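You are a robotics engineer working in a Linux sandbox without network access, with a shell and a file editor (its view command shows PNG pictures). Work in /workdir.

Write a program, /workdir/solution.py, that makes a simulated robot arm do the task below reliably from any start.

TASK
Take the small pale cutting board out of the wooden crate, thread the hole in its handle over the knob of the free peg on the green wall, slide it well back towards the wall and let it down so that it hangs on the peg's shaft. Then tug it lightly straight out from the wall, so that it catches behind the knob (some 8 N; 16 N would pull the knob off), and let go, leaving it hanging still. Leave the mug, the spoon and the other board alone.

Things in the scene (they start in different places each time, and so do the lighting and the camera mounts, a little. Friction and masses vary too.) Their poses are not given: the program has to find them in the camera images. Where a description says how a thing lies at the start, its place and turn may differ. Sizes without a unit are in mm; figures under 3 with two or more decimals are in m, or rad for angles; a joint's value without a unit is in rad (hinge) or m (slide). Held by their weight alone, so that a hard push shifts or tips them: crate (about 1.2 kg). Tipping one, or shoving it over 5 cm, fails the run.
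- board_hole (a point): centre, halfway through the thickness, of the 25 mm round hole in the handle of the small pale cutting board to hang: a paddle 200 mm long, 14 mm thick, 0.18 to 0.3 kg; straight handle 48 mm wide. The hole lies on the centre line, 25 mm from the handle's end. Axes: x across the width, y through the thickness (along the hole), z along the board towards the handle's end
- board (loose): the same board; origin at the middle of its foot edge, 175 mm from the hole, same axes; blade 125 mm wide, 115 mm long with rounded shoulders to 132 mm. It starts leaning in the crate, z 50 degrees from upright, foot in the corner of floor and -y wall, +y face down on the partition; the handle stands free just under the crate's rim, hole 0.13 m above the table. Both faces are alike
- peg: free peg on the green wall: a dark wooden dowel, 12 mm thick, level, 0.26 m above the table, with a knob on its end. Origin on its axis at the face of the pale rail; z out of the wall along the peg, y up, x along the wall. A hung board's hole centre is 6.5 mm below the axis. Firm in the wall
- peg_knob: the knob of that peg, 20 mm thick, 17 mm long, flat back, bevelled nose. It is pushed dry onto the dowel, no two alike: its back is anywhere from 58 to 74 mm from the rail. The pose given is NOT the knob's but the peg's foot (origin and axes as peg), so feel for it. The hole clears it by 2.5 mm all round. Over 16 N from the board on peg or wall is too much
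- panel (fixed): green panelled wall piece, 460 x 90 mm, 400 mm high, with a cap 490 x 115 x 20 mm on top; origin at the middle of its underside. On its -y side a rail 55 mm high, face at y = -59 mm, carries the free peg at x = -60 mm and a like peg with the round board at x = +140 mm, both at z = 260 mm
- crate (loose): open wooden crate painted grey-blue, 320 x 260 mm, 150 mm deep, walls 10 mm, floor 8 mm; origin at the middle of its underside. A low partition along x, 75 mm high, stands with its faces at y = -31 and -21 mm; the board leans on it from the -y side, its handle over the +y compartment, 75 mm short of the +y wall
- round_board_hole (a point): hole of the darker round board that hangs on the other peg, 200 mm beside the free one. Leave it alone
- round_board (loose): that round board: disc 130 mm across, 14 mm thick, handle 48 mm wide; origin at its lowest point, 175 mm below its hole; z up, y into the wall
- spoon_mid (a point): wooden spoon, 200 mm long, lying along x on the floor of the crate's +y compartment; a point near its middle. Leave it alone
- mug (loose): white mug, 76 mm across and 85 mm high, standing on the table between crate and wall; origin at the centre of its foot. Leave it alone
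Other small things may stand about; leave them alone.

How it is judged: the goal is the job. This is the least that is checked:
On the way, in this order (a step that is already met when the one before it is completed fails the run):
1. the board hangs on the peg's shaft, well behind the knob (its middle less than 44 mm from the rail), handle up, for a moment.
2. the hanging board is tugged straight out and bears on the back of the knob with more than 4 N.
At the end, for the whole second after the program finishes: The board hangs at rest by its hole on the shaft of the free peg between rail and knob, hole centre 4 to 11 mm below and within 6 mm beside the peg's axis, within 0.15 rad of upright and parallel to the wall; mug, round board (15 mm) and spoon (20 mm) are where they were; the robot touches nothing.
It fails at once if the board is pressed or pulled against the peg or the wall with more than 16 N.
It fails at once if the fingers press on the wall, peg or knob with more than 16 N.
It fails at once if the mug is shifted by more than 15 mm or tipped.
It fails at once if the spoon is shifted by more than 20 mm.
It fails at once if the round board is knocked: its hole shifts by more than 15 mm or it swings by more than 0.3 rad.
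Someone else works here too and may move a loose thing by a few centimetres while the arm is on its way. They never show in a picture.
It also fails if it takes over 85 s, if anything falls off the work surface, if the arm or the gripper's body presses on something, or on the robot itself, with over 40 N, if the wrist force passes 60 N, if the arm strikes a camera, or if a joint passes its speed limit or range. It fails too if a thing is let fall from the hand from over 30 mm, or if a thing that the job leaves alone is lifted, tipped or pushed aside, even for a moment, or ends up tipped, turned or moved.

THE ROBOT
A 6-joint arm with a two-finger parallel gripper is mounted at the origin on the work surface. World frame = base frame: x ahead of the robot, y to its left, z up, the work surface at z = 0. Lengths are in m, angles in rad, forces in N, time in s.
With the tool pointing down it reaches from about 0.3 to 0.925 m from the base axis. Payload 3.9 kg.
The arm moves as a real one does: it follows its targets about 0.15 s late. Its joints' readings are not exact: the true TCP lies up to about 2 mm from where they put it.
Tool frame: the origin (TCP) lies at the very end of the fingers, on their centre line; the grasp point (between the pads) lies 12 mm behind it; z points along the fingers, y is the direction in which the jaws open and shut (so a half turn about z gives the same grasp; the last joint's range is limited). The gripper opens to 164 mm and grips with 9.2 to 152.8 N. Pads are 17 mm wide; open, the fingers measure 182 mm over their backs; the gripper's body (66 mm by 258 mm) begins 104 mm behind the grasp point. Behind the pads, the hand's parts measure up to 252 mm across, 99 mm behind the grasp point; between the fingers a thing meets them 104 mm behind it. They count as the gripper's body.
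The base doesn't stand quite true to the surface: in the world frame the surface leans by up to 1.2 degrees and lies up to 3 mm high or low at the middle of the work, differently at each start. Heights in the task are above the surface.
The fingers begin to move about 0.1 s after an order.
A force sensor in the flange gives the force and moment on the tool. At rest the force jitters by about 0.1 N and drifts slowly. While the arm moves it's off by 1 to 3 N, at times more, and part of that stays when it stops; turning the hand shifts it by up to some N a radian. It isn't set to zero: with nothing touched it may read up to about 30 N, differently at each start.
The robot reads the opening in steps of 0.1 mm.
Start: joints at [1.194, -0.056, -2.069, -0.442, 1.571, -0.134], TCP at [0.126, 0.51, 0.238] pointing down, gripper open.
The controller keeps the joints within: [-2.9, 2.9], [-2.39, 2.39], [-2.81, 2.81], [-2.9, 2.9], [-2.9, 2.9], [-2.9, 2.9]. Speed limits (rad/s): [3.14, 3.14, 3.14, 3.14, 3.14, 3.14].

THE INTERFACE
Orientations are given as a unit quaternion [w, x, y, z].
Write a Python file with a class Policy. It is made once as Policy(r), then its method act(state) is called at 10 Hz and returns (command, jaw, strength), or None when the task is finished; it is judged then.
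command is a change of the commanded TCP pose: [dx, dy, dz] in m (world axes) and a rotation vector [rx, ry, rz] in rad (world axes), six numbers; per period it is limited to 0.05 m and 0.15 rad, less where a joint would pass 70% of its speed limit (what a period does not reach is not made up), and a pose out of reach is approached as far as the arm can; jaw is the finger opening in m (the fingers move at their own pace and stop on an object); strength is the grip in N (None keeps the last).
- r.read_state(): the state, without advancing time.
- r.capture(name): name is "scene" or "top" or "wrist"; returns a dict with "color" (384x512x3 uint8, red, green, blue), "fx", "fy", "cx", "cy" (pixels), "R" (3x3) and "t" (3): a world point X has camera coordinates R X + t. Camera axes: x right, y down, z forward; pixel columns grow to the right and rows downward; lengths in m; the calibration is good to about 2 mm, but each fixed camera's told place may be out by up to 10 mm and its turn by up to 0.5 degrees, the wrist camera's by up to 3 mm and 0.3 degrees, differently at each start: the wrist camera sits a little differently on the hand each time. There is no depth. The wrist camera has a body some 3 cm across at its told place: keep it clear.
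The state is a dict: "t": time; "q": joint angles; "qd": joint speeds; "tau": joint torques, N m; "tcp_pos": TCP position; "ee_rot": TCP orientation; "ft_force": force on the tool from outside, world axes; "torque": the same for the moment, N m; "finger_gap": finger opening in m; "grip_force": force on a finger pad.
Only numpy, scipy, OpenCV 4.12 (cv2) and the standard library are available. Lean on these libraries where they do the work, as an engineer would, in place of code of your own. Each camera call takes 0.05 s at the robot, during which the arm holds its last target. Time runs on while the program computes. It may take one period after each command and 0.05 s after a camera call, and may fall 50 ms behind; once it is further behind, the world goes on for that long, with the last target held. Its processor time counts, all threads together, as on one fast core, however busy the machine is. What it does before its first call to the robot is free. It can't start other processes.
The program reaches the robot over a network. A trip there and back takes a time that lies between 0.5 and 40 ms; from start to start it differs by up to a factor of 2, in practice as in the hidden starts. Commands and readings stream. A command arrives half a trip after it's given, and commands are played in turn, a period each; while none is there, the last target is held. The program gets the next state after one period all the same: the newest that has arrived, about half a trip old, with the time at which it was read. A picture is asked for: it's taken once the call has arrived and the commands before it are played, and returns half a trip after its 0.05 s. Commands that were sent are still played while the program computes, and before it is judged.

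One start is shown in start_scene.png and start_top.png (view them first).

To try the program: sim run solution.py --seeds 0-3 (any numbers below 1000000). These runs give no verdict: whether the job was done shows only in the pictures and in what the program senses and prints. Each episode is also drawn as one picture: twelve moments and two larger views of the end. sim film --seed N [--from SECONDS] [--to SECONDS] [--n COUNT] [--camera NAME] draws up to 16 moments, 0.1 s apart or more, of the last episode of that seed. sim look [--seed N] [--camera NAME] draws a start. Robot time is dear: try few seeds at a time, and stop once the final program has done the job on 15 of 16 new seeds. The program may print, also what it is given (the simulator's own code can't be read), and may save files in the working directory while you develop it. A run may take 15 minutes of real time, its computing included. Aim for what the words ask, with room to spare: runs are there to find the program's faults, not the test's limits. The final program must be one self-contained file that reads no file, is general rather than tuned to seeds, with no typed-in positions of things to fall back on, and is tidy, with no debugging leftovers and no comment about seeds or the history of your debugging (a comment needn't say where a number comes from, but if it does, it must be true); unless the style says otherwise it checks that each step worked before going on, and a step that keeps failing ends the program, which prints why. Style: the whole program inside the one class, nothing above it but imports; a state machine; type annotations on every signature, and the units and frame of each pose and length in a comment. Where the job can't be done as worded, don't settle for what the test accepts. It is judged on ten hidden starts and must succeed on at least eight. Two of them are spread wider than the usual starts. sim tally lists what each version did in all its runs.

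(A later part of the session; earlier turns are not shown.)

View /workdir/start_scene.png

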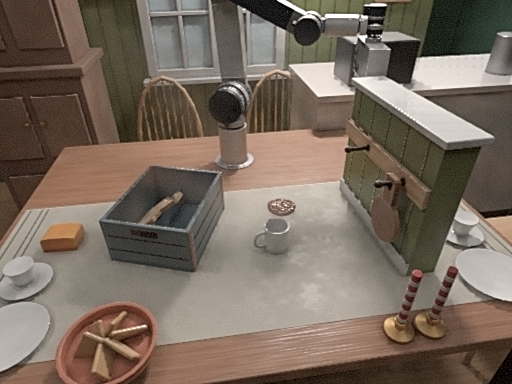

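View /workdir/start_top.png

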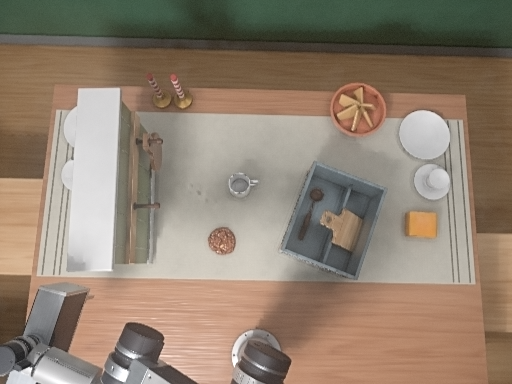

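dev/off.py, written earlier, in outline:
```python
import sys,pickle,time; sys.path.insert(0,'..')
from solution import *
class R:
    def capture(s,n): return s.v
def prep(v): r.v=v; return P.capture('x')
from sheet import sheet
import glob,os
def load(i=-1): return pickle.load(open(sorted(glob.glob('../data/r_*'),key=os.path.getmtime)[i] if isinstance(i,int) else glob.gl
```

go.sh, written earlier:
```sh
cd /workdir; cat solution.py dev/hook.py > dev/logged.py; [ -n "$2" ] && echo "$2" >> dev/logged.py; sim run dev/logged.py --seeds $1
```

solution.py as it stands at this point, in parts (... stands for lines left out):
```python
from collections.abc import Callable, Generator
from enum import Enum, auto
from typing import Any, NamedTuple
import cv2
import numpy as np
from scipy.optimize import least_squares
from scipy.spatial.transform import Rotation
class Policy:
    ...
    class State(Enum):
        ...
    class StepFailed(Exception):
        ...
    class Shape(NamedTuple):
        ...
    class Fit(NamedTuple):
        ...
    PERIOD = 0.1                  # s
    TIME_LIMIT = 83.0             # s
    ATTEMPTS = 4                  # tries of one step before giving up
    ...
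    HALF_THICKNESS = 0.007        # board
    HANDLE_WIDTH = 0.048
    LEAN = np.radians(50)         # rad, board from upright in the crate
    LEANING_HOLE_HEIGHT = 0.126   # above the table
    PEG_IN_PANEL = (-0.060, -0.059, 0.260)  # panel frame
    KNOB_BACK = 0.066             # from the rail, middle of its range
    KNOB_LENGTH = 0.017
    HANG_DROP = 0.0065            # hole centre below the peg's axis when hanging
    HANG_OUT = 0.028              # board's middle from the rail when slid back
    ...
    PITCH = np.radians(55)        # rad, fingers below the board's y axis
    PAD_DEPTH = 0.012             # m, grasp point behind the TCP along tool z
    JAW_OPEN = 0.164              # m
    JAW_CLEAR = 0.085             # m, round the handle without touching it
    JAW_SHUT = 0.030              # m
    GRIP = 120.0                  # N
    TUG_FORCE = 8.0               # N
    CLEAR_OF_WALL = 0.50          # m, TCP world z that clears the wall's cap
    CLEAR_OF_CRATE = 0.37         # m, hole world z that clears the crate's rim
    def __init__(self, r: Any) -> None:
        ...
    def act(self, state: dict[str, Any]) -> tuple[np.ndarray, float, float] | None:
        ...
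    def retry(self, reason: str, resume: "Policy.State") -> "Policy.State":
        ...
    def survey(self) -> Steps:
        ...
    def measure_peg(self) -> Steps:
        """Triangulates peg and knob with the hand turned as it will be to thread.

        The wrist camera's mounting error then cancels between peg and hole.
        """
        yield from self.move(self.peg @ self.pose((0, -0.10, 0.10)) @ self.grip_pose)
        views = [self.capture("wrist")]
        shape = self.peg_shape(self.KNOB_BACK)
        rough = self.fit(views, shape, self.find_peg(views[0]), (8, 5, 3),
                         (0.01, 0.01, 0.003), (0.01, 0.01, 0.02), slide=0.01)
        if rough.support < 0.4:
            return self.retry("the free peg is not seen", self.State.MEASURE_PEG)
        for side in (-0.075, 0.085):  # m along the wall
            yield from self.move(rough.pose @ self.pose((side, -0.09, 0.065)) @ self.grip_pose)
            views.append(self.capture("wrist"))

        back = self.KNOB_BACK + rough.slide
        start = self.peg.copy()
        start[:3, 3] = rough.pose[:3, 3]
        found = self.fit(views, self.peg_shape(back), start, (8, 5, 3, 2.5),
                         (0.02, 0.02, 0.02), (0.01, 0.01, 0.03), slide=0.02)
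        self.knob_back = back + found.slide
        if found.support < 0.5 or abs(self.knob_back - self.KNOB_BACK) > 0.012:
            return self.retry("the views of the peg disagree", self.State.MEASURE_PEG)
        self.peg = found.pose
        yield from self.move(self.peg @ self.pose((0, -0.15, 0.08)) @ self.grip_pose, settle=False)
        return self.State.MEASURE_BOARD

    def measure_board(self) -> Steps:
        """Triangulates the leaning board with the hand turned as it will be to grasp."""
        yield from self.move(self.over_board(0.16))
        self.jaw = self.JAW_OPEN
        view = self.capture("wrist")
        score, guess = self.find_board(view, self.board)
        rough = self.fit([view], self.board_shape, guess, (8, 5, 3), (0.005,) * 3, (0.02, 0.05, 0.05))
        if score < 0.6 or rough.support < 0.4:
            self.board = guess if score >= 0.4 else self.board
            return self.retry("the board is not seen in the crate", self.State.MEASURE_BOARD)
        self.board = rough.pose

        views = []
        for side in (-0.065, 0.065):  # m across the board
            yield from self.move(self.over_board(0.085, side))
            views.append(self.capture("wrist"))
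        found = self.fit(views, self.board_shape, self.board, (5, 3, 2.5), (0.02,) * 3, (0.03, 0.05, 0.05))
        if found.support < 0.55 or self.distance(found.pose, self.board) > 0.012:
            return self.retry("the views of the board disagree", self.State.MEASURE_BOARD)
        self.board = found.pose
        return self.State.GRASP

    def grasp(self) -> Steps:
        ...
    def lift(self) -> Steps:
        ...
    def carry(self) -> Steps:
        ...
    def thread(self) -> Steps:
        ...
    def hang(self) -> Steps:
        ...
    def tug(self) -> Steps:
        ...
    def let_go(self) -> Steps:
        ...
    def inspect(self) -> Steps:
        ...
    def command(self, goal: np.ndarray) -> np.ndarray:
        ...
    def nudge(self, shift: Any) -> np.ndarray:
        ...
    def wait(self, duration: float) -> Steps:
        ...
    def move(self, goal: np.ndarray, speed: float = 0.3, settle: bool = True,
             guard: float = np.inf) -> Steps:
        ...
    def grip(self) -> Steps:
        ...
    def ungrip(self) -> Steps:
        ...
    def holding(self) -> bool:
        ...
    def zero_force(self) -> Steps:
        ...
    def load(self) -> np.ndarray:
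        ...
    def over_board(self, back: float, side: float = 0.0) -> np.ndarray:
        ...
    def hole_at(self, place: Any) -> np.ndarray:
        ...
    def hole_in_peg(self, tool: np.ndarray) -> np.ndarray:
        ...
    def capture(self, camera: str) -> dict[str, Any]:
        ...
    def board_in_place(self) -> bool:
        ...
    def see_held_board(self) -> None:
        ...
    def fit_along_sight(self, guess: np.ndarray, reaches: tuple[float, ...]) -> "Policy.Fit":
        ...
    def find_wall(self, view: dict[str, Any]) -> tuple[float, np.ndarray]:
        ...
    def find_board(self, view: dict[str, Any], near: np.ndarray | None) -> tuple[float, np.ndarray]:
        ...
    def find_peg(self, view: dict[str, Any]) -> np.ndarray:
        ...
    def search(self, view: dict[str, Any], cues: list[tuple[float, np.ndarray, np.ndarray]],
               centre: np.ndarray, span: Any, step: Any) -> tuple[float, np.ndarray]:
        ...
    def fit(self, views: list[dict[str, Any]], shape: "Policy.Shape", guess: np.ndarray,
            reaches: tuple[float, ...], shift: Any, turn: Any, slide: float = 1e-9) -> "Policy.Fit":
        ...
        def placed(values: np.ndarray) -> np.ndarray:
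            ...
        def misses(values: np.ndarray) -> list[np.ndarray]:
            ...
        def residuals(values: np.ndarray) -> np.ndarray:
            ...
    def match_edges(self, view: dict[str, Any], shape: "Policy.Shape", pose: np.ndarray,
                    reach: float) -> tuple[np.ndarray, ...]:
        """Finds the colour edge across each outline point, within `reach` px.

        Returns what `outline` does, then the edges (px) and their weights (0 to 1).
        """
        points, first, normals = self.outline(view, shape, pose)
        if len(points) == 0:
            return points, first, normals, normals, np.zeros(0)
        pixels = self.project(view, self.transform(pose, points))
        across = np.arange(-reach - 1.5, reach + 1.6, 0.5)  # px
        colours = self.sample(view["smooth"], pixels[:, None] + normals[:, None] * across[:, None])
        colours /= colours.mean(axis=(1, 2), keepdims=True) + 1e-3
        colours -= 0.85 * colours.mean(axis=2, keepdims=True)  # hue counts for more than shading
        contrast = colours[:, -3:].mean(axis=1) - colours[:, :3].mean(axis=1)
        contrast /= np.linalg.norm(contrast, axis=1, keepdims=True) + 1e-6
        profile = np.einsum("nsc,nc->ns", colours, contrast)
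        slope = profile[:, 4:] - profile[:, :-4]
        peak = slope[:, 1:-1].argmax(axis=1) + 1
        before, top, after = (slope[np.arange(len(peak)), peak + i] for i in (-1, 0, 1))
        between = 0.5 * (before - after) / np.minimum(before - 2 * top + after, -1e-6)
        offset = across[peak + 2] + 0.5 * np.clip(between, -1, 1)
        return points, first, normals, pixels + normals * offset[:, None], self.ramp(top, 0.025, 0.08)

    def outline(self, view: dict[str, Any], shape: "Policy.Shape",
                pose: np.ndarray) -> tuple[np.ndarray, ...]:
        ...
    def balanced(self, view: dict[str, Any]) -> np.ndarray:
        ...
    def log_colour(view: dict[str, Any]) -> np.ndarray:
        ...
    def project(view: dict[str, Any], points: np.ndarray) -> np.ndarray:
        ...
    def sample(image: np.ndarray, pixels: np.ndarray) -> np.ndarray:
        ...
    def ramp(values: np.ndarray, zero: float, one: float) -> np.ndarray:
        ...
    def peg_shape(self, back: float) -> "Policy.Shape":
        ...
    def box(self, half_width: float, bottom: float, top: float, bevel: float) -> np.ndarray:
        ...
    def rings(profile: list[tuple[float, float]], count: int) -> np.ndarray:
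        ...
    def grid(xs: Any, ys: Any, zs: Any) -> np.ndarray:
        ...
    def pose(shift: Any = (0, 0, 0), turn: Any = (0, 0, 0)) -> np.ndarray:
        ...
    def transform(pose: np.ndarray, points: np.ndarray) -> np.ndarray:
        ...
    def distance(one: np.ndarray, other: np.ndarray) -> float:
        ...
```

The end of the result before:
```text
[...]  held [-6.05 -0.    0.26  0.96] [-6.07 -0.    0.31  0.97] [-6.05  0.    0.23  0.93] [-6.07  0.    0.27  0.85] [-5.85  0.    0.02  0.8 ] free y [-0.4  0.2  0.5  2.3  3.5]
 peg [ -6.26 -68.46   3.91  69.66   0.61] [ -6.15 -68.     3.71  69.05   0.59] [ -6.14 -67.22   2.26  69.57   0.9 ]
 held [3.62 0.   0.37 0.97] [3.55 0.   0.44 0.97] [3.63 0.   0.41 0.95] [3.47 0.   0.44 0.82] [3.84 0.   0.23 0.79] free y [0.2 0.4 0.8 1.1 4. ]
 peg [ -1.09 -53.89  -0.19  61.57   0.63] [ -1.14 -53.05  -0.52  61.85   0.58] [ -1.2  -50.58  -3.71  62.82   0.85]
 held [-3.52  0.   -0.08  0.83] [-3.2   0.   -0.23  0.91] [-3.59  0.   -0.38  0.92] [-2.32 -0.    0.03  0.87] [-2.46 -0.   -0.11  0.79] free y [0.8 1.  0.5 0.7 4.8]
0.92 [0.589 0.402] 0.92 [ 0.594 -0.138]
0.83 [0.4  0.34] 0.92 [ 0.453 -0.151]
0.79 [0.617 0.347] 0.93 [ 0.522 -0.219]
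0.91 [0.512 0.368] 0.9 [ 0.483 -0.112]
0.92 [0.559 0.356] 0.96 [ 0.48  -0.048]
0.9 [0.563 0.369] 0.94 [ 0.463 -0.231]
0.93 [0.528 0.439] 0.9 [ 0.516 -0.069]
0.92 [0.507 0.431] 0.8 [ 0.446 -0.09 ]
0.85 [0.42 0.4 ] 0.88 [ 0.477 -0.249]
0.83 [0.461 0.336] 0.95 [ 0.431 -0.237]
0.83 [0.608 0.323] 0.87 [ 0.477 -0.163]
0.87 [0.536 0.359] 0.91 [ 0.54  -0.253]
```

```bash
cd /workdir; sed -i 's/0.85 \* colours.mean/0.9 * colours.mean/; s/found.support < 0.5 or/found.support < 0.35 or/; s/found.support < 0.55 or/found.support < 0.45 or/' solution.py; bash dev/go.sh 2-2; cat > dev/tr.py <<'E'
from off import *
np.set_printoptions(precision=2,suppress=True,linewidth=170)
D=load(sys.argv[1] if len(sys.argv)>1 and sys.argv[1]!='-' else -1); want=sys.argv[2].split(',') if len(sys.argv)>2 else ('THREAD','HANG','TUG','LET_GO')
for l in D['L']:
    if l['state'] in want and 'hole' in l: print(f"{l['t']:.1f} {l['state'][:3]}",l['hole']*1e3,l['holet']*1e3,l['load'],round(l['finger_gap']*1e3,1))
E
cd dev; python3 tr.py
```

```text
seed 2: ran (58.24 s, 0.21 s of it while the program computed)
  peaks (forces smoothed over 0.04 s; joint_speed as a share of its limit): {'wrist_N': 8.6, 'joint_speed': 0.43}
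  printed:
    0.0 SURVEY [0. 0. 0.] 164.0
    4.4 MEASURE_PEG [0. 0. 0.] 164.0
      fit MEASURE_PEG t=7.3 sup 0.85 d [-0.83 -1.34 -1.03] [ 0.05  0.   -0.42] 5.6
      fit MEASURE_PEG t=9.8 sup 0.64 d [ 0.15 -6.67  5.12] [ 0.16 -0.01 -0.35] -1.7
    10.5 MEASURE_BOARD [0. 0. 0.] 164.0
      fit MEASURE_BOARD t=12.7 sup 0.98 d [2.67 0.69 0.38] [ 1.41 -0.15 -0.67] -0.0
      fit MEASURE_BOARD t=15.2 sup 0.86 d [ 0.36  1.37 -1.39] [-0.47 -0.1   0.38] 0.0
    15.2 GRASP [0. 0. 0.] 164.0
      fit GRASP t=16.3 sup 0.98 d [ 0.22 -0.   -0.38] [ 0.12  0.14 -0.32] 0.0
      fit GRASP t=18.7 sup 0.96 d [ 0.43  0.   -0.56] [ 0.22  0.17 -0.23] -0.0
    19.7 LIFT [ 201.82 -418.97 -139.24] 47.2
      fit LIFT t=21.1 sup 0.97 d [ 0.32  0.   -0.61] [0.26 0.14 0.1 ] 0.0
    22.3 CARRY [ 200.31 -403.95   93.63] 47.2
      fit CARRY t=26.1 sup 0.85 d [0.14 0.   0.03] [-0.15  0.22 -0.02] 0.0
    26.1 THREAD [ -24.76 -107.86   12.26] 47.2
    37.1 HANG [ -0.01 -27.67  -0.04] 47.2
    42.9 TUG [ -0.26 -27.69  -5.69] 47.2
    50.9 LET_GO [ -0.31 -65.52  -4.86] 47.2
      fit INSPECT t=54.8 sup 0.82 d [-0.72  1.06  0.25] [ 0.73  0.13 -0.  ] 0.0
    54.8 INSPECT [ -0.41 -90.53  43.87] 85.0
      fit INSPECT t=55.0 sup 0.81 d [-0.7   1.03  0.32] [0.73 0.14 0.03] -0.0
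      fit INSPECT t=55.1 sup 0.80 d [-0.7   0.99  0.34] [ 0.74  0.14 -0.01] -0.0
      fit INSPECT t=55.3 sup 0.81 d [-0.73  0.97  0.38] [ 0.73  0.13 -0.08] -0.0
      fit INSPECT t=55.5 sup 0.82 d [-0.73  1.08  0.27] [ 0.71  0.12 -0.05] -0.0
      fit INSPECT t=55.7 sup 0.81 d [-0.74  1.09  0.29] [ 0.72  0.13 -0.05] 0.0
      fit INSPECT t=55.9 sup 0.82 d [-0.71  0.98  0.38] [ 0.72  0.12 -0.05] -0.0
      fit INSPECT t=56.0 sup 0.82 d [-0.73  0.97  0.36] [ 0.75  0.12 -0.05] 0.0
      fit INSPECT t=56.2 sup 0.81 d [-0.72  1.08  0.28] [ 0.71  0.12 -0.03] 0.0
      fit INSPECT t=56.4 sup 0.82 d [-0.71  1.08  0.3 ] [ 0.71  0.13 -0.05] -0.0
      fit INSPECT t=56.5 sup 0.81 d [-0.72  0.97  0.36] [ 0.75  0.12 -0.09] -0.0
      fit INSPECT t=56.7 sup 0.81 d [-0.72  0.98  0.34] [ 0.75  0.12 -0.05] 0.0
    56.9 DONE [ -0.36 -90.56  43.99] 85.0
    /workdir/data/r_0.0295_21961.pkl knob 69.8 peg [0.33 0.29 0.26]
seed 2 drawn, picture: /workdir/pics/film_18_2.png
1 run
26.1 THR [ -24.76 -107.86   12.26] [ -24.15 -107.64   11.96] [ 0.55 -0.75 -2.05] 47.2
26.3 THR [ -24.76 -107.85   12.2 ] [ -22.39 -107.     11.09] [ 0.32 -0.74 -1.82] 47.2
26.4 THR [ -24.43 -107.73   12.03] [ -19.65 -106.      9.73] [-0.17 -0.79 -1.97] 47.2
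26.5 THR [ -23.29 -107.35   11.48] [ -16.2  -104.74    8.02] [-0.34 -0.95 -2.22] 47.2
26.6 THR [ -21.19 -106.58   10.46] [ -12.38 -103.35    6.13] [-0.65 -1.47 -2.32] 47.2
26.7 THR [ -18.26 -105.51    8.99] [  -8.55 -101.96    4.24] [-0.6  -1.2  -2.36] 47.2
26.8 THR [ -14.77 -104.24    7.24] [  -5.1  -100.7     2.53] [-0.55 -0.74 -1.59] 47.2
26.9 THR [ -11.05 -102.89    5.37] [ -2.36 -99.71   1.17] [-0.16 -1.02 -2.01] 47.2
27.0 THR [  -7.46 -101.57    3.57] [ -0.61 -99.07   0.3 ] [-0.64 -0.41 -2.87] 47.2
27.1 THR [  -4.36 -100.44    2.01] [ -0.   -98.85   0.  ] [-0.19 -0.29 -2.56] 47.2
27.2 THR [ -2.05 -99.59   0.85] [ -0.   -98.85   0.  ] [ 0.22 -0.63 -2.88] 47.2
27.3 THR [ -0.73 -99.1    0.19] [ -0.   -98.85   0.  ] [-0.17 -0.69 -2.15] 47.2
27.4 THR [ -0.22 -98.92  -0.03] [ -0.   -98.85   0.  ] [-0.58 -0.79 -2.09] 47.2
27.5 THR [ -0.08 -98.87  -0.05] [ -0.   -98.85   0.  ] [-0.41 -0.92 -2.22] 47.2
27.6 THR [ -0.04 -98.86  -0.05] [ -0.   -98.85   0.  ] [-0.5  -1.07 -2.06] 47.2
27.7 THR [ -0.03 -98.85  -0.06] [ -0.02 -98.85  -0.04] [-0.56 -1.17 -2.02] 47.2
27.8 THR [ -0.03 -98.85  -0.07] [ -0.01 -98.85  -0.01] [-0.4  -0.94 -2.11] 47.2
27.9 THR [ -0.03 -98.85  -0.08] [ -0.   -98.85   0.  ] [-0.43 -1.07 -2.15] 47.2
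28.0 THR [ -0.03 -98.85  -0.08] [ -0.   -98.85   0.  ] [-0.41 -0.85 -2.13] 47.2
28.1 THR [ -0.03 -98.85  -0.08] [ -0.   -98.85   0.  ] [-0.47 -0.99 -1.9 ] 47.2
28.2 THR [ -0.03 -98.85  -0.08] [ -0.   -98.85   0.  ] [-0.47 -0.98 -2.02] 47.2
28.3 THR [ -0.03 -98.85  -0.08] [ -0.   -98.85   0.  ] [-0.51 -0.8  -2.06] 47.2
28.4 THR [ -0.03 -98.86  -0.09] [ -0.   -98.85   0.  ] [-0.49 -0.72 -2.36] 47.2
28.5 THR [ -0.03 -98.85  -0.08] [ -0.03 -98.85  -0.08] [-0.5  -0.87 -1.9 ] 47.2
28.6 THR [ -0.03 -98.85  -0.09] [ -0.03 -98.85  -0.08] [-0.5  -0.92 -1.97] 47.2
28.7 THR [ -0.03 -98.86  -0.09] [ -0.03 -98.85  -0.08] [-0.53 -1.18 -1.95] 47.2
28.8 THR [ -0.03 -98.85  -0.09] [ -0.03 -98.25  -0.08] [ 0.12 -0.01 -0.08] 47.2
28.9 THR [ -0.02 -98.84  -0.07] [ -0.03 -97.65  -0.08] [-0.21  0.02 -0.11] 47.2
29.0 THR [  0.01 -98.54  -0.02] [ -0.03 -97.05  -0.08] [ 0.1   0.   -0.21] 47.2
29.1 THR [  0.   -98.    -0.02] [ -0.03 -96.45  -0.08] [ 0.49 -0.08 -0.23] 47.2
29.2 THR [ -0.   -97.4   -0.01] [ -0.03 -95.85  -0.08] [ 0.26 -0.4   0.1 ] 47.2
29.3 THR [ -0.01 -96.78  -0.  ] [ -0.03 -95.25  -0.08] [ 0.15 -0.51 -0.4 ] 47.2
29.4 THR [ -0.01 -96.16   0.01] [ -0.03 -94.65  -0.08] [-0.01  0.14 -0.18] 47.2
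29.5 THR [ -0.01 -95.54   0.03] [ -0.03 -94.05  -0.08] [ 0.16 -0.09  0.2 ] 47.2
29.6 THR [ -0.02 -94.92   0.04] [ -0.03 -93.45  -0.08] [-0.17 -0.12  0.09] 47.2
29.7 THR [ -0.02 -94.29   0.06] [ -0.03 -92.85  -0.08] [ 0.35  0.15 -0.24] 47.2
29.8 THR [ -0.02 -93.67   0.08] [ -0.03 -92.25  -0.08] [ 0.01 -0.2  -0.11] 47.2
29.9 THR [ -0.01 -93.13   0.04] [ -0.03 -91.65  -0.08] [-0.2  -0.23 -0.38] 47.2
30.0 THR [ -0.01 -92.57   0.01] [ -0.03 -91.05  -0.08] [-0.2  -0.35  0.03] 47.2
30.1 THR [ -0.01 -91.99  -0.  ] [ -0.03 -90.45  -0.08] [ 0.23 -0.15 -0.46] 47.2
30.2 THR [ -0.01 -91.41  -0.02] [ -0.03 -89.85  -0.08] [ 0.32  0.13 -0.3 ] 47.2
30.3 THR [ -0.   -90.82  -0.02] [ -0.03 -89.25  -0.08] [ 0.42  0.37 -0.26] 47.2
30.4 THR [ -0.01 -90.23  -0.03] [ -0.03 -88.65  -0.08] [ 0.41  0.08 -0.29] 47.2
30.5 THR [ -0.01 -89.63  -0.03] [ -0.03 -88.05  -0.08] [ 0.23 -0.   -0.35] 47.2
30.6 THR [ -0.01 -89.03  -0.03] [ -0.03 -87.45  -0.08] [ 0.32  0.2  -0.47] 47.2
30.7 THR [ -0.   -88.43  -0.04] [ -0.03 -86.85  -0.08] [ 0.03  0.07 -0.47] 47.2
30.8 THR [ -0.   -87.83  -0.03] [ -0.03 -86.25  -0.08] [ 0.49  0.15 -0.38] 47.2
30.9 THR [ -0.01 -87.24  -0.04] [ -0.03 -85.65  -0.08] [ 0.52 -0.22 -0.16] 47.2
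31.0 THR [ -0.01 -86.64  -0.04] [ -0.03 -85.05  -0.08] [ 0.59 -0.14 -0.18] 47.2
31.1 THR [ -0.   -86.04  -0.03] [ -0.03 -84.45  -0.08] [ 0.63  0.03 -0.32] 47.2
31.2 THR [ -0.   -85.44  -0.03] [ -0.03 -83.85  -0.08] [ 0.65 -0.1  -0.54] 47.2
31.3 THR [ -0.01 -84.84  -0.04] [ -0.03 -83.25  -0.08] [ 0.76 -0.09 -0.34] 47.2
31.4 THR [ -0.01 -84.24  -0.04] [ -0.03 -82.65  -0.08] [ 0.74  0.55 -0.77] 47.2
31.5 THR [ -0.   -83.64  -0.04] [ -0.03 -82.05  -0.08] [ 0.76  0.28 -0.57] 47.2
31.6 THR [ -0.01 -83.04  -0.04] [ -0.03 -81.45  -0.08] [ 0.84  0.34 -0.84] 47.2
31.7 THR [ -0.   -82.44  -0.04] [ -0.03 -80.85  -0.08] [ 0.5   0.54 -0.23] 47.2
31.8 THR [ -0.   -81.84  -0.03] [ -0.03 -80.25  -0.08] [ 0.72  0.53 -0.5 ] 47.2
31.9 THR [ -0.01 -81.24  -0.04] [ -0.03 -79.65  -0.08] [ 0.51  0.63 -0.52] 47.2
32.0 THR [ -0.   -80.64  -0.04] [ -0.03 -79.05  -0.08] [ 0.05  0.36 -0.59] 47.2
32.1 THR [ -0.01 -80.04  -0.04] [ -0.03 -78.45  -0.08] [ 0.15  0.38 -0.85] 47.2
32.2 THR [ -0.01 -79.44  -0.04] [ -0.03 -77.85  -0.08] [ 0.15  0.53 -0.67] 47.2
32.3 THR [ -0.   -78.84  -0.04] [ -0.03 -77.25  -0.08] [ 0.5   0.63 -0.68] 47.2
32.4 THR [ -0.01 -78.23  -0.03] [ -0.03 -76.65  -0.08] [ 0.32  0.18 -0.83] 47.2
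32.5 THR [ -0.   -77.64  -0.04] [ -0.03 -76.05  -0.08] [-0.24 -0.07 -0.57] 47.2
32.6 THR [ -0.01 -77.04  -0.04] [ -0.03 -75.45  -0.08] [-0.04 -0.16 -0.37] 47.2
32.7 THR [ -0.01 -76.44  -0.04] [ -0.03 -74.85  -0.08] [-0.22  0.15 -0.31] 47.2
32.8 THR [ -0.   -75.84  -0.04] [ -0.03 -74.25  -0.08] [-0.02  0.04 -0.11] 47.2
32.9 THR [ -0.   -75.24  -0.04] [ -0.03 -73.65  -0.08] [ 0.16  0.36 -0.53] 47.2
33.0 THR [ -0.01 -74.64  -0.04] [ -0.03 -73.05  -0.08] [ 0.41  0.27 -0.17] 47.2
33.1 THR [ -0.   -74.04  -0.04] [ -0.03 -72.45  -0.08] [-0.23  0.18 -0.16] 47.2
33.2 THR [ -0.01 -73.44  -0.04] [ -0.03 -71.85  -0.08] [ 0.07  0.04 -0.24] 47.2
33.3 THR [ -0.01 -72.84  -0.04] [ -0.03 -71.25  -0.08] [ 0.23 -0.05 -0.15] 47.2
33.4 THR [ -0.   -72.24  -0.03] [ -0.03 -70.65  -0.08] [-0.03 -0.06 -0.41] 47.2
33.5 THR [ -0.01 -71.64  -0.04] [ -0.03 -70.05  -0.08] [-0.08  0.2  -0.33] 47.2
33.6 THR [ -0.   -71.04  -0.04] [ -0.03 -69.45  -0.08] [-0.02  0.43 -0.03] 47.2
33.7 THR [ -0.01 -70.43  -0.04] [ -0.03 -68.85  -0.08] [0.08 0.02 0.07] 47.2
33.8 THR [ -0.   -69.84  -0.04] [ -0.03 -68.25  -0.08] [0.51 0.15 0.15] 47.2
33.9 THR [ -0.   -69.24  -0.04] [ -0.03 -67.65  -0.08] [ 0.23 -0.17 -0.13] 47.2
34.0 THR [ -0.01 -68.64  -0.04] [ -0.03 -67.05  -0.08] [ 0.52 -0.29 -0.46] 47.2
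34.1 THR [ -0.   -68.04  -0.04] [ -0.03 -66.45  -0.08] [ 0.91  0.24 -0.46] 47.2
34.2 THR [ -0.01 -67.44  -0.04] [ -0.03 -65.85  -0.08] [ 0.73 -0.05 -0.69] 47.2
34.3 THR [ -0.   -66.84  -0.03] [ -0.03 -65.25  -0.08] [ 0.96  0.11 -0.66] 47.2
34.4 THR [ -0.01 -66.23  -0.03] [ -0.03 -64.65  -0.08] [ 0.87  0.35 -0.66] 47.2
34.5 THR [ -0.   -65.64  -0.03] [ -0.03 -64.05  -0.08] [ 0.84  0.03 -0.72] 47.2
34.6 THR [ -0.01 -65.04  -0.04] [ -0.03 -63.45  -0.08] [ 0.56  0.24 -0.64] 47.2
34.7 THR [ -0.   -64.44  -0.03] [ -0.03 -62.85  -0.08] [ 0.39  0.26 -1.17] 47.2
34.8 THR [ -0.   -63.83  -0.03] [ -0.03 -62.25  -0.08] [ 0.45 -0.08 -0.74] 47.2
34.9 THR [ -0.01 -63.24  -0.04] [ -0.03 -61.65  -0.08] [ 0.15 -0.32 -0.91] 47.2
35.0 THR [ -0.01 -62.64  -0.04] [ -0.03 -59.65  -0.08] [-0.17 -0.21 -0.23] 47.2
35.1 THR [ -0.01 -62.    -0.04] [ -0.03 -57.65  -0.08] [ 0.37 -0.26 -0.59] 47.2
35.2 THR [  0.02 -60.72  -0.02] [ -0.03 -55.65  -0.08] [ 0.17  0.28 -0.48] 47.2
35.3 THR [  0.02 -58.9   -0.02] [ -0.03 -53.65  -0.08] [ 0.73  0.49 -0.62] 47.2
35.4 THR [  0.01 -56.94  -0.03] [ -0.03 -51.65  -0.08] [ 0.56 -0.09 -0.53] 47.2
35.5 THR [ -0.   -54.95  -0.04] [ -0.03 -49.65  -0.08] [ 0.53  0.37 -0.52] 47.2
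35.6 THR [ -0.   -52.95  -0.04] [ -0.03 -47.65  -0.08] [ 0.88 -0.23 -0.68] 47.2
35.7 THR [ -0.   -50.95  -0.04] [ -0.03 -45.65  -0.08] [ 0.88  0.33 -0.46] 47.2
35.8 THR [  0.   -48.95  -0.04] [ -0.03 -43.65  -0.08] [ 0.99  0.71 -0.02] 47.2
35.9 THR [  0.   -46.96  -0.04] [ -0.03 -41.65  -0.08] [ 0.9   0.26 -0.47] 47.2
36.0 THR [  0.   -44.96  -0.04] [ -0.03 -39.65  -0.08] [ 0.84  0.77 -0.09] 47.2
36.1 THR [  0.   -42.96  -0.03] [ -0.03 -37.65  -0.08] [ 0.24  0.65 -0.59] 47.2
36.2 THR [  0.01 -40.96  -0.04] [ -0.03 -35.65  -0.08] [ 0.24  0.4  -0.5 ] 47.2
36.3 THR [  0.   -38.96  -0.04] [ -0.03 -33.65  -0.08] [ 0.2   0.42 -0.66] 47.2
36.4 THR [  0.01 -36.96  -0.03] [ -0.03 -31.65  -0.08] [-0.36  0.01 -0.73] 47.2
36.5 THR [  0.   -34.96  -0.04] [ -0.03 -29.65  -0.08] [ 0.08  0.17 -0.42] 47.2
36.6 THR [  0.01 -32.96  -0.03] [ -0.03 -27.65  -0.08] [ 0.69 -0.33 -0.7 ] 47.2
36.7 THR [  0.   -30.96  -0.04] [ -0.03 -27.65  -0.08] [0.78 0.26 0.22] 47.2
36.8 THR [  0.01 -29.01  -0.02] [ -0.03 -27.65  -0.08] [ 0.88  0.71 -0.54] 47.2
36.9 THR [ -0.02 -27.99  -0.05] [ -0.03 -27.65  -0.08] [ 0.64  0.38 -0.61] 47.2
37.0 THR [ -0.03 -27.73  -0.07] [ -0.03 -27.65  -0.08] [ 0.87  0.54 -0.46] 47.2
37.1 HAN [ -0.01 -27.67  -0.04] [ -0.03 -27.65  -0.08] [ 0.78  0.14 -0.23] 47.2
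37.2 HAN [  0.   -27.66  -0.03] [ -0.03 -27.65  -0.08] [ 0.75  0.33 -0.45] 47.2
37.3 HAN [  0.01 -27.66  -0.02] [ -0.03 -27.65  -0.08] [ 0.86  0.2  -0.36] 47.2
37.4 HAN [  0.   -27.65  -0.03] [ -0.03 -27.65  -0.37] [-0.01  0.24  0.05] 47.2
37.5 HAN [  0.01 -27.65  -0.03] [ -0.03 -27.65  -1.12] [ 0.07 -0.11 -0.01] 47.2
37.6 HAN [  0.01 -27.64  -0.17] [ -0.03 -27.65  -2.05] [ 0.29 -0.11  0.26] 47.2
37.7 HAN [  0.01 -27.64  -0.66] [ -0.03 -27.65  -2.8 ] [ 0.14 -0.24  0.45] 47.2
37.8 HAN [ -0.01 -27.64  -1.44] [ -0.03 -27.65  -3.08] [ 0.27 -0.05  0.68] 47.2
37.9 HAN [ -0.02 -27.65  -2.25] [ -0.03 -27.65  -3.08] [ 0.09 -0.07  1.07] 47.2
38.0 HAN [ -0.02 -27.65  -2.79] [ -0.03 -27.65  -3.08] [-0.38  0.01  0.55] 47.2
38.1 HAN [ -0.01 -27.65  -2.99] [ -0.03 -27.65  -3.08] [-0.07 -0.16  0.1 ] 47.2
38.2 HAN [ -0.   -27.64  -3.02] [ -0.03 -27.65  -3.08] [-0.05 -0.14  0.14] 47.2
38.3 HAN [ -0.   -27.64  -3.02] [ -0.03 -27.65  -3.08] [-0.13 -0.04  0.22] 47.2
38.4 HAN [  0.   -27.64  -3.02] [  0.   -27.64  -3.22] [ 0.08 -0.09  0.4 ] 47.2
38.5 HAN [  0.   -27.64  -3.03] [  0.   -27.64  -3.42] [-0.17 -0.11  0.35] 47.2
38.6 HAN [  0.   -27.64  -3.12] [  0.   -27.64  -3.62] [-0.17  0.23  0.41] 47.2
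38.7 HAN [ -0.   -27.64  -3.31] [  0.   -27.64  -3.82] [-0.3   0.07  0.35] 47.2
38.8 HAN [ -0.   -27.64  -3.5 ] [  0.   -27.64  -4.02] [-0.12  0.58  0.32] 47.2
38.9 HAN [ -0.   -27.65  -3.71] [  0.   -27.64  -4.22] [-0.36  0.44  0.49] 47.2
39.0 HAN [ -0.   -27.65  -3.91] [  0.   -27.64  -4.42] [-0.17  0.51  0.45] 47.2
39.1 HAN [ -0.01 -27.64  -4.11] [  0.   -27.64  -4.62] [-0.13  0.43  0.2 ] 47.2
39.2 HAN [ -0.   -27.65  -4.31] [  0.   -27.64  -4.82] [-0.27  0.41  0.32] 47.2
39.3 HAN [ -0.   -27.65  -4.51] [  0.   -27.64  -5.02] [-0.33  0.07 -0.07] 47.2
39.4 HAN [  0.05 -27.62  -4.61] [  0.   -27.64  -5.22] [-0.73 -0.13  1.21] 47.2
39.5 HAN [  0.13 -27.59  -4.66] [  0.   -27.64  -5.22] [-0.82 -0.38  2.09] 47.2
39.6 HAN [  0.21 -27.56  -4.7 ] [  0.   -27.64  -5.22] [-1.4  -0.46  3.84] 47.2
39.7 HAN [  0.24 -27.54  -4.73] [  0.   -27.64  -5.22] [-1.47 -0.91  4.69] 47.2
39.8 HAN [  0.24 -27.53  -4.74] [  0.   -27.64  -5.22] [-1.34 -1.34  5.37] 47.2
39.9 HAN [  0.23 -27.52  -4.76] [  0.   -27.64  -5.22] [-1.24 -1.26  6.1 ] 47.2
40.0 HAN [  0.23 -27.52  -4.77] [  0.   -27.64  -5.22] [-0.72 -1.63  6.61] 47.2
40.1 HAN [  0.22 -27.52  -4.78] [  0.   -27.64  -5.22] [-0.74 -1.62  7.44] 47.2
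40.2 HAN [  0.22 -27.52  -4.78] [  0.   -27.64  -5.22] [-0.57 -1.98  7.59] 47.2
40.3 HAN [ -0.06 -27.6   -5.3 ] [  0.   -27.64  -5.22] [-0.24  0.06  1.77] 53.3
40.4 HAN [ -0.19 -27.63  -5.54] [  0.   -27.64  -5.22] [0.27 0.01 2.11] 67.0
40.5 HAN [ -0.21 -27.63  -5.56] [  0.   -27.64  -5.22] [-0.07  0.11  2.11] 80.9
40.6 HAN [ -0.24 -27.64  -5.61] [  0.   -27.64  -5.22] [-0.21  0.21  2.07] 84.5
40.7 HAN [ -0.26 -27.64  -5.63] [  0.   -27.64  -5.22] [-0.41  0.2   2.26] 85.0
40.8 HAN [ -0.27 -27.65  -5.65] [  0.   -27.64  -5.22] [-0.21  0.36  2.07] 85.0
40.9 HAN [ -0.27 -27.65  -5.66] [  0.   -27.64  -5.22] [-0.19  0.25  2.13] 85.0
41.0 HAN [ -0.27 -27.68  -5.69] [  0.   -27.64  -5.22] [-0.09  0.24  2.21] 85.0
41.1 HAN [ -0.27 -27.68  -5.7 ] [  0.   -27.64  -5.22] [-0.48  0.05  1.98] 85.0
41.2 HAN [ -0.27 -27.69  -5.7 ] [  0.   -27.64  -5.22] [-0.22  0.2   2.  ] 85.0
41.3 HAN [ -0.27 -27.69  -5.7 ] [  0.   -27.64  -5.22] [-0.11  0.2   2.1 ] 85.0
41.4 HAN [ -0.27 -27.69  -5.7 ] [  0.   -27.64  -5.22] [-0.13  0.29  2.28] 85.0
41.5 HAN [ -0.27 -27.69  -5.7 ] [  0.   -27.64  -5.22] [-0.14  0.31  2.03] 85.0
41.6 HAN [ -0.27 -27.69  -5.7 ] [  0.   -27.64  -5.22] [-0.23  0.39  2.19] 85.0
41.7 HAN [ -0.27 -27.69  -5.7 ] [  0.   -27.64  -5.22] [-0.26  0.29  2.08] 85.0
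41.8 HAN [ -0.27 -27.69  -5.7 ] [  0.   -27.64  -5.22] [-0.19  0.27  1.92] 85.0
41.9 HAN [ -0.27 -27.69  -5.7 ] [  0.   -27.64  -5.22] [-0.26  0.24  2.05] 85.0
42.0 HAN [ -0.27 -27.69  -5.7 ] [  0.   -27.64  -5.22] [-0.29  0.23  2.14] 85.0
42.1 HAN [ -0.27 -27.69  -5.71] [  0.   -27.64  -5.22] [-0.34  0.35  2.11] 79.0
42.2 HAN [ -0.27 -27.69  -5.7 ] [  0.   -27.64  -5.22] [-0.11  0.31  2.07] 65.3
42.3 HAN [ -0.27 -27.69  -5.7 ] [  0.   -27.64  -5.22] [-0.15  0.27  2.22] 50.5
42.4 HAN [ -0.26 -27.69  -5.69] [  0.   -27.64  -5.22] [0.37 0.38 2.92] 47.3
42.5 HAN [ -0.26 -27.69  -5.69] [  0.   -27.64  -5.22] [0.47 0.42 2.92] 47.2
42.6 HAN [ -0.26 -27.69  -5.69] [  0.   -27.64  -5.22] [0.49 0.32 2.76] 47.2
42.7 HAN [ -0.26 -27.69  -5.69] [  0.   -27.64  -5.22] [0.29 0.04 2.66] 47.2
42.8 HAN [ -0.27 -27.69  -5.69] [  0.   -27.64  -5.22] [0.43 0.6  2.87] 47.2
42.9 TUG [ -0.26 -27.69  -5.69] [  0.   -27.64  -5.22] [0.5  0.35 2.67] 47.2
43.0 TUG [ -0.26 -27.69  -5.69] [  0.   -27.64  -5.22] [0.42 0.16 2.91] 47.2
43.1 TUG [ -0.27 -27.69  -5.69] [  0.   -27.64  -5.22] [0.42 0.36 2.93] 47.2
43.2 TUG [ -0.27 -27.69  -5.69] [  0.   -28.84  -5.22] [-0.04 -0.01 -0.07] 47.2
43.3 TUG [ -0.27 -27.69  -5.69] [  0.   -30.04  -5.22] [0.48 0.18 0.53] 47.2
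43.4 TUG [ -0.52 -27.91  -5.76] [  0.   -31.24  -5.22] [1.13 1.79 4.3 ] 47.2
43.5 TUG [ -0.81 -28.74  -5.78] [  0.   -31.41  -5.22] [-0.43  2.55  5.03] 47.3
43.6 TUG [ -0.82 -29.9   -5.78] [  0.   -31.57  -5.22] [-0.47  2.48  4.89] 47.3
43.7 TUG [ -0.76 -30.68  -5.78] [  0.   -31.75  -5.22] [-1.32  2.05  4.39] 47.3
43.8 TUG [ -0.64 -31.13  -5.77] [  0.   -31.93  -5.22] [-1.15  2.06  3.57] 47.3
43.9 TUG [ -0.53 -31.45  -5.75] [  0.   -33.13  -5.22] [-0.99  1.74  2.45] 47.3
44.0 TUG [ -0.37 -31.83  -5.74] [  0.   -34.33  -5.22] [-0.95  1.25  1.38] 47.3
44.1 TUG [ -0.22 -32.66  -5.73] [  0.   -35.53  -5.22] [-0.39  1.35  0.71] 47.3
44.2 TUG [ -0.09 -33.88  -5.74] [  0.   -36.73  -5.22] [-0.43  0.87  0.28] 47.3
44.3 TUG [  0.02 -35.18  -5.74] [  0.   -37.93  -5.22] [-0.69  0.89  0.22] 47.3
44.4 TUG [ -0.01 -36.33  -5.73] [  0.   -39.13  -5.22] [-0.98  0.86 -0.61] 47.3
44.5 TUG [ -0.05 -37.49  -5.73] [  0.   -40.33  -5.22] [-0.9   0.3  -0.92] 47.3
44.6 TUG [ -0.07 -38.66  -5.72] [  0.   -41.53  -5.22] [-0.86  0.8  -1.87] 47.3
44.7 TUG [ -0.09 -39.83  -5.71] [  0.   -42.73  -5.22] [-0.63  0.84 -2.43] 47.3
44.8 TUG [ -0.1  -41.01  -5.69] [  0.   -43.93  -5.22] [-0.9   0.64 -2.58] 47.3
44.9 TUG [ -0.08 -42.14  -5.59] [  0.   -45.13  -5.22] [-1.48  0.24 -2.65] 47.3
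45.0 TUG [ -0.05 -43.26  -5.45] [  0.   -46.33  -5.22] [-1.07 -0.1  -2.8 ] 47.3
45.1 TUG [ -0.03 -44.42  -5.37] [  0.   -47.53  -5.22] [-0.87  0.58 -2.79] 47.3
45.2 TUG [ -0.02 -45.59  -5.31] [  0.   -48.73  -5.22] [-0.91  0.39 -2.78] 47.3
45.3 TUG [ -0.01 -46.77  -5.29] [  0.   -49.93  -5.22] [-0.95  0.32 -2.69] 47.3
45.4 TUG [ -0.01 -47.96  -5.27] [  0.   -51.13  -5.22] [-0.91  0.59 -3.19] 47.3
45.5 TUG [ -0.01 -49.15  -5.25] [  0.   -52.33  -5.22] [-1.    0.06 -3.46] 47.3
45.6 TUG [ -0.01 -50.35  -5.25] [  0.   -53.53  -5.22] [-0.37 -0.07 -3.17] 47.3
45.7 TUG [ -0.   -51.55  -5.24] [  0.   -54.73  -5.22] [-0.52 -0.07 -3.17] 47.3
45.8 TUG [ -0.   -52.74  -5.24] [  0.   -55.93  -5.22] [-0.86  0.23 -3.15] 47.3
45.9 TUG [ -0.01 -53.94  -5.24] [  0.   -57.13  -5.22] [-1.04 -0.08 -2.85] 47.3
46.0 TUG [ -0.   -55.14  -5.24] [  0.   -58.33  -5.22] [-0.51  0.02 -2.93] 47.3
46.1 TUG [ -0.   -56.34  -5.24] [  0.   -58.53  -5.22] [-0.52  0.31 -3.03] 47.3
46.2 TUG [ -0.   -57.52  -5.24] [  0.   -58.73  -5.22] [-0.24  0.12 -3.09] 47.3
46.3 TUG [  0.01 -58.23  -5.23] [  0.   -58.93  -5.22] [-0.25 -0.11 -3.42] 47.3
46.4 TUG [  0.01 -58.56  -5.22] [  0.   -59.13  -5.22] [-0.75  0.39 -2.98] 47.3
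46.5 TUG [ -0.   -58.78  -5.23] [  0.   -59.33  -5.22] [-0.12  0.51 -2.93] 47.3
46.6 TUG [ -0.01 -58.99  -5.24] [  0.   -59.53  -5.22] [-0.45  0.45 -3.37] 47.3
46.7 TUG [ -0.01 -59.19  -5.24] [  0.   -59.73  -5.22] [-0.5   0.5  -3.36] 47.3
46.8 TUG [ -0.01 -59.39  -5.24] [  0.   -59.93  -5.22] [-0.6   0.43 -3.25] 47.3
46.9 TUG [ -0.01 -59.59  -5.24] [  0.   -60.13  -5.22] [-0.15  0.45 -3.08] 47.3
47.0 TUG [ -0.01 -59.79  -5.24] [  0.   -60.33  -5.22] [-0.24  0.01 -3.05] 47.3
47.1 TUG [ -0.   -59.99  -5.23] [  0.   -60.53  -5.22] [-0.6   0.29 -3.38] 47.3
47.2 TUG [ -0.   -60.2   -5.23] [  0.   -60.73  -5.22] [-0.71  0.17 -3.28] 47.3
47.3 TUG [ -0.   -60.4   -5.24] [  0.   -60.93  -5.22] [-0.75  0.23 -3.17] 47.3
47.4 TUG [ -0.01 -60.6   -5.24] [  0.   -61.13  -5.22] [-0.38 -0.1  -2.99] 47.3
47.5 TUG [ -0.   -60.8   -5.24] [  0.   -61.33  -5.22] [-0.66 -0.02 -2.82] 47.3
47.6 TUG [ -0.01 -61.    -5.23] [  0.   -61.53  -5.22] [-0.47 -0.16 -2.99] 47.3
47.7 TUG [ -0.01 -61.2   -5.24] [  0.   -61.73  -5.22] [-0.68  0.28 -2.99] 47.3
47.8 TUG [ -0.01 -61.4   -5.24] [  0.   -61.93  -5.22] [-0.53  0.04 -3.02] 47.3
47.9 TUG [ -0.01 -61.6   -5.24] [  0.   -62.13  -5.22] [-0.73  0.32 -2.86] 47.3
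48.0 TUG [ -0.01 -61.8   -5.24] [  0.   -62.33  -5.22] [-0.29  0.21 -3.11] 47.3
48.1 TUG [ -0.01 -62.    -5.24] [  0.   -62.53  -5.22] [-0.22  0.22 -2.84] 47.3
48.2 TUG [ -0.   -62.2   -5.23] [  0.   -62.73  -5.22] [-0.37  0.23 -3.29] 47.3
48.3 TUG [ -0.   -62.4   -5.23] [  0.   -62.93  -5.22] [-0.27  0.33 -3.07] 47.3
48.4 TUG [ -0.01 -62.6   -5.23] [  0.   -63.13  -5.22] [ 0.02  0.35 -2.96] 47.3
48.5 TUG [ -0.01 -62.8   -5.24] [  0.   -63.33  -5.22] [ 0.01  0.17 -2.82] 47.3
48.6 TUG [ -0.   -63.    -5.23] [  0.   -63.53  -5.22] [-0.13  0.02 -3.13] 47.3
48.7 TUG [ -0.01 -63.2   -5.24] [  0.   -63.73  -5.22] [-0.27  0.07 -2.99] 47.3
48.8 TUG [ -0.   -63.4   -5.23] [  0.   -63.93  -5.22] [-0.04  0.12 -3.11] 47.3
48.9 TUG [ -0.01 -63.6   -5.24] [  0.   -64.13  -5.22] [-0.43  0.37 -2.9 ] 47.3
49.0 TUG [ -0.01 -63.8   -5.24] [  0.   -64.33  -5.22] [-0.59  0.61 -2.97] 47.3
49.1 TUG [ -0.01 -64.    -5.23] [  0.   -64.53  -5.22] [-0.6   0.47 -2.97] 47.3
49.2 TUG [ -0.01 -64.2   -5.24] [  0.   -64.73  -5.22] [-0.5   0.57 -3.08] 47.3
49.3 TUG [ -0.01 -64.4   -5.24] [  0.   -64.93  -5.22] [-0.35  0.44 -3.24] 47.3
49.4 TUG [ -0.01 -64.6   -5.24] [  0.   -65.13  -5.22] [-0.38  0.36 -3.21] 47.3
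49.5 TUG [ -0.01 -64.8   -5.24] [  0.   -65.33  -5.22] [-0.44  0.23 -3.29] 47.3
49.6 TUG [ -0.01 -65.    -5.24] [  0.   -65.53  -5.22] [-0.35  0.39 -3.29] 47.3
49.7 TUG [ -0.01 -65.2   -5.24] [  0.   -65.73  -5.22] [-0.43  0.66 -3.32] 47.3
49.8 TUG [ -0.02 -65.36  -5.22] [  0.   -65.93  -5.22] [-0.59  1.31 -3.68] 47.3
49.9 TUG [ -0.08 -65.39  -5.13] [  0.   -66.08  -5.22] [-0.37  2.91 -3.56] 47.2
50.0 TUG [ -0.14 -65.43  -5.05] [  0.   -66.18  -5.22] [ 0.02  4.73 -4.07] 47.2
50.1 TUG [ -0.2  -65.48  -4.99] [  0.   -66.23  -5.22] [ 0.26  6.28 -4.65] 47.2
50.2 TUG [ -0.24 -65.5   -4.93] [  0.   -66.26  -5.22] [ 0.03  6.99 -4.43] 47.2
50.3 TUG [ -0.27 -65.51  -4.89] [  0.   -66.26  -5.22] [ 0.42  7.86 -4.92] 47.2
50.4 TUG [ -0.29 -65.51  -4.86] [  0.   -66.27  -5.22] [-0.04  7.83 -4.69] 47.2
50.5 TUG [ -0.3  -65.52  -4.85] [  0.   -66.27  -5.22] [ 0.15  8.02 -4.61] 47.2
50.6 TUG [ -0.3  -65.52  -4.85] [  0.   -66.26  -5.22] [ 0.15  8.23 -4.71] 47.2
50.7 TUG [ -0.31 -65.52  -4.86] [  0.   -66.26  -5.22] [ 0.2   8.11 -4.58] 47.2
50.8 TUG [ -0.31 -65.52  -4.85] [  0.   -66.25  -5.22] [ 0.28  8.16 -4.47] 47.2
50.9 LET [ -0.31 -65.52  -4.86] [  0.   -66.05  -5.22] [ 0.46  8.45 -4.42] 47.2
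51.0 LET [ -0.31 -65.52  -4.85] [  0.   -65.46  -5.22] [ 0.3   8.31 -4.28] 47.2
51.1 LET [ -0.3  -65.52  -4.85] [  0.   -64.53  -5.22] [ 0.3   8.   -4.35] 47.2
51.2 LET [ -0.12 -65.42  -4.64] [  0.   -63.33  -5.22] [-1.52  3.49 -4.02] 47.3
51.3 LET [  0.52 -65.29  -4.38] [  0.   -61.97  -5.22] [-0.7  0.2 -3.5] 47.3
51.4 LET [  0.79 -64.28  -4.1 ] [  0.   -60.54  -5.22] [-0.33 -0.1  -3.1 ] 47.3
51.5 LET [  0.53 -62.99  -4.52] [  0.   -59.18  -5.22] [-0.54 -0.44 -2.72] 47.3
51.6 LET [  0.3  -61.56  -4.83] [  0.   -57.98  -5.22] [-0.54 -0.25 -2.97] 47.3
51.7 LET [  0.16 -60.13  -5.01] [  0.   -57.05  -5.22] [-0.89 -0.5  -2.51] 47.3
51.8 LET [  0.07 -58.81  -5.11] [  0.   -56.46  -5.22] [-1.17 -0.28 -3.19] 47.3
51.9 LET [  0.03 -57.72  -5.17] [  0.   -56.25  -5.22] [-0.97  0.31 -2.97] 47.3
52.0 LET [  0.   -56.92  -5.2 ] [  0.   -56.25  -5.22] [-0.9   0.24 -2.77] 47.3
52.1 LET [ -0.01 -56.47  -5.22] [  0.   -56.25  -5.22] [-0.32  0.08 -2.63] 47.3
52.2 LET [ -0.01 -56.31  -5.23] [  0.   -56.25  -5.22] [-0.42  0.21 -2.44] 47.3
52.3 LET [ -0.   -56.27  -5.23] [  0.   -56.25  -5.22] [-0.51  0.12 -2.71] 47.3
52.4 LET [  0.   -56.26  -5.22] [  0.   -56.25  -5.22] [-0.42  0.26 -2.58] 47.3
52.5 LET [  0.   -56.26  -5.23] [  0.   -56.26  -5.23] [-0.37  0.13 -2.46] 47.3
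52.6 LET [  0.   -56.26  -5.23] [  0.   -56.26  -5.23] [-0.52  0.13 -2.55] 47.3
52.7 LET [  0.11 -56.23  -5.07] [  0.   -56.26  -5.23] [-0.29 -0.22  0.16] 53.3
52.8 LET [  0.13 -56.23  -5.06] [  0.   -56.26  -5.23] [-0.27 -0.31 -0.27] 67.0
52.9 LET [  0.13 -56.23  -5.06] [  0.   -56.26  -5.23] [-0.43 -0.43 -0.27] 80.9
53.0 LET [  0.13 -56.23  -5.06] [  0.   -56.26  -5.23] [-0.33 -0.3  -0.08] 84.5
53.1 LET [  0.13 -56.23  -5.06] [  0.   -56.26  -5.23] [-0.53 -0.08 -0.23] 85.0
53.2 LET [  0.13 -56.23  -5.06] [  0.   -56.26  -5.23] [-0.46 -0.54 -0.29] 85.0
53.3 LET [  0.13 -56.23  -5.06] [ -0.01 -57.1   -4.02] [-0.51 -0.35 -0.3 ] 85.0
53.4 LET [  0.13 -56.23  -5.06] [ -0.03 -59.54  -0.53] [-0.42 -0.21 -0.33] 85.0
53.5 LET [ -0.5  -56.57  -5.43] [ -0.07 -63.33   4.92] [-0.61  0.11 -2.  ] 85.0
53.6 LET [ -0.63 -58.18  -3.4 ] [ -0.12 -68.11  11.78] [-0.98  0.76 -1.47] 85.0
53.7 LET [ -0.43 -61.02   1.02] [ -0.17 -73.41  19.38] [-0.64  0.01 -0.65] 85.0
53.8 LET [ -0.34 -65.05   6.85] [ -0.23 -78.71  26.99] [-0.13  1.23 -1.2 ] 85.0
53.9 LET [ -0.28 -69.87  13.82] [ -0.28 -83.5   33.85] [-0.79  0.18 -0.75] 85.0
54.0 LET [ -0.26 -75.03  21.28] [ -0.31 -87.29  39.29] [-0.73 -0.48 -0.73] 85.0
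54.1 LET [ -0.28 -80.02  28.51] [ -0.34 -89.73  42.79] [-0.85 -0.35 -0.77] 85.0
54.2 LET [ -0.34 -84.35  34.79] [ -0.35 -90.57  43.99] [-0.9  -0.32 -0.34] 85.0
54.3 LET [ -0.41 -87.6   39.51] [ -0.35 -90.57  43.99] [-0.93 -0.68 -0.28] 85.0
54.4 LET [ -0.44 -89.48  42.3 ] [ -0.35 -90.57  43.99] [-0.17 -0.61 -0.23] 85.0
54.5 LET [ -0.44 -90.23  43.39] [ -0.35 -90.57  43.99] [-0.58  0.07 -0.57] 85.0
54.6 LET [ -0.45 -90.45  43.67] [ -0.35 -90.57  43.99] [-0.4  -0.29 -0.87] 85.0
54.7 LET [ -0.43 -90.51  43.79] [ -0.35 -90.57  43.99] [-0.54 -0.29 -0.89] 85.0
```

View /workdir/pics/film_18_2.png

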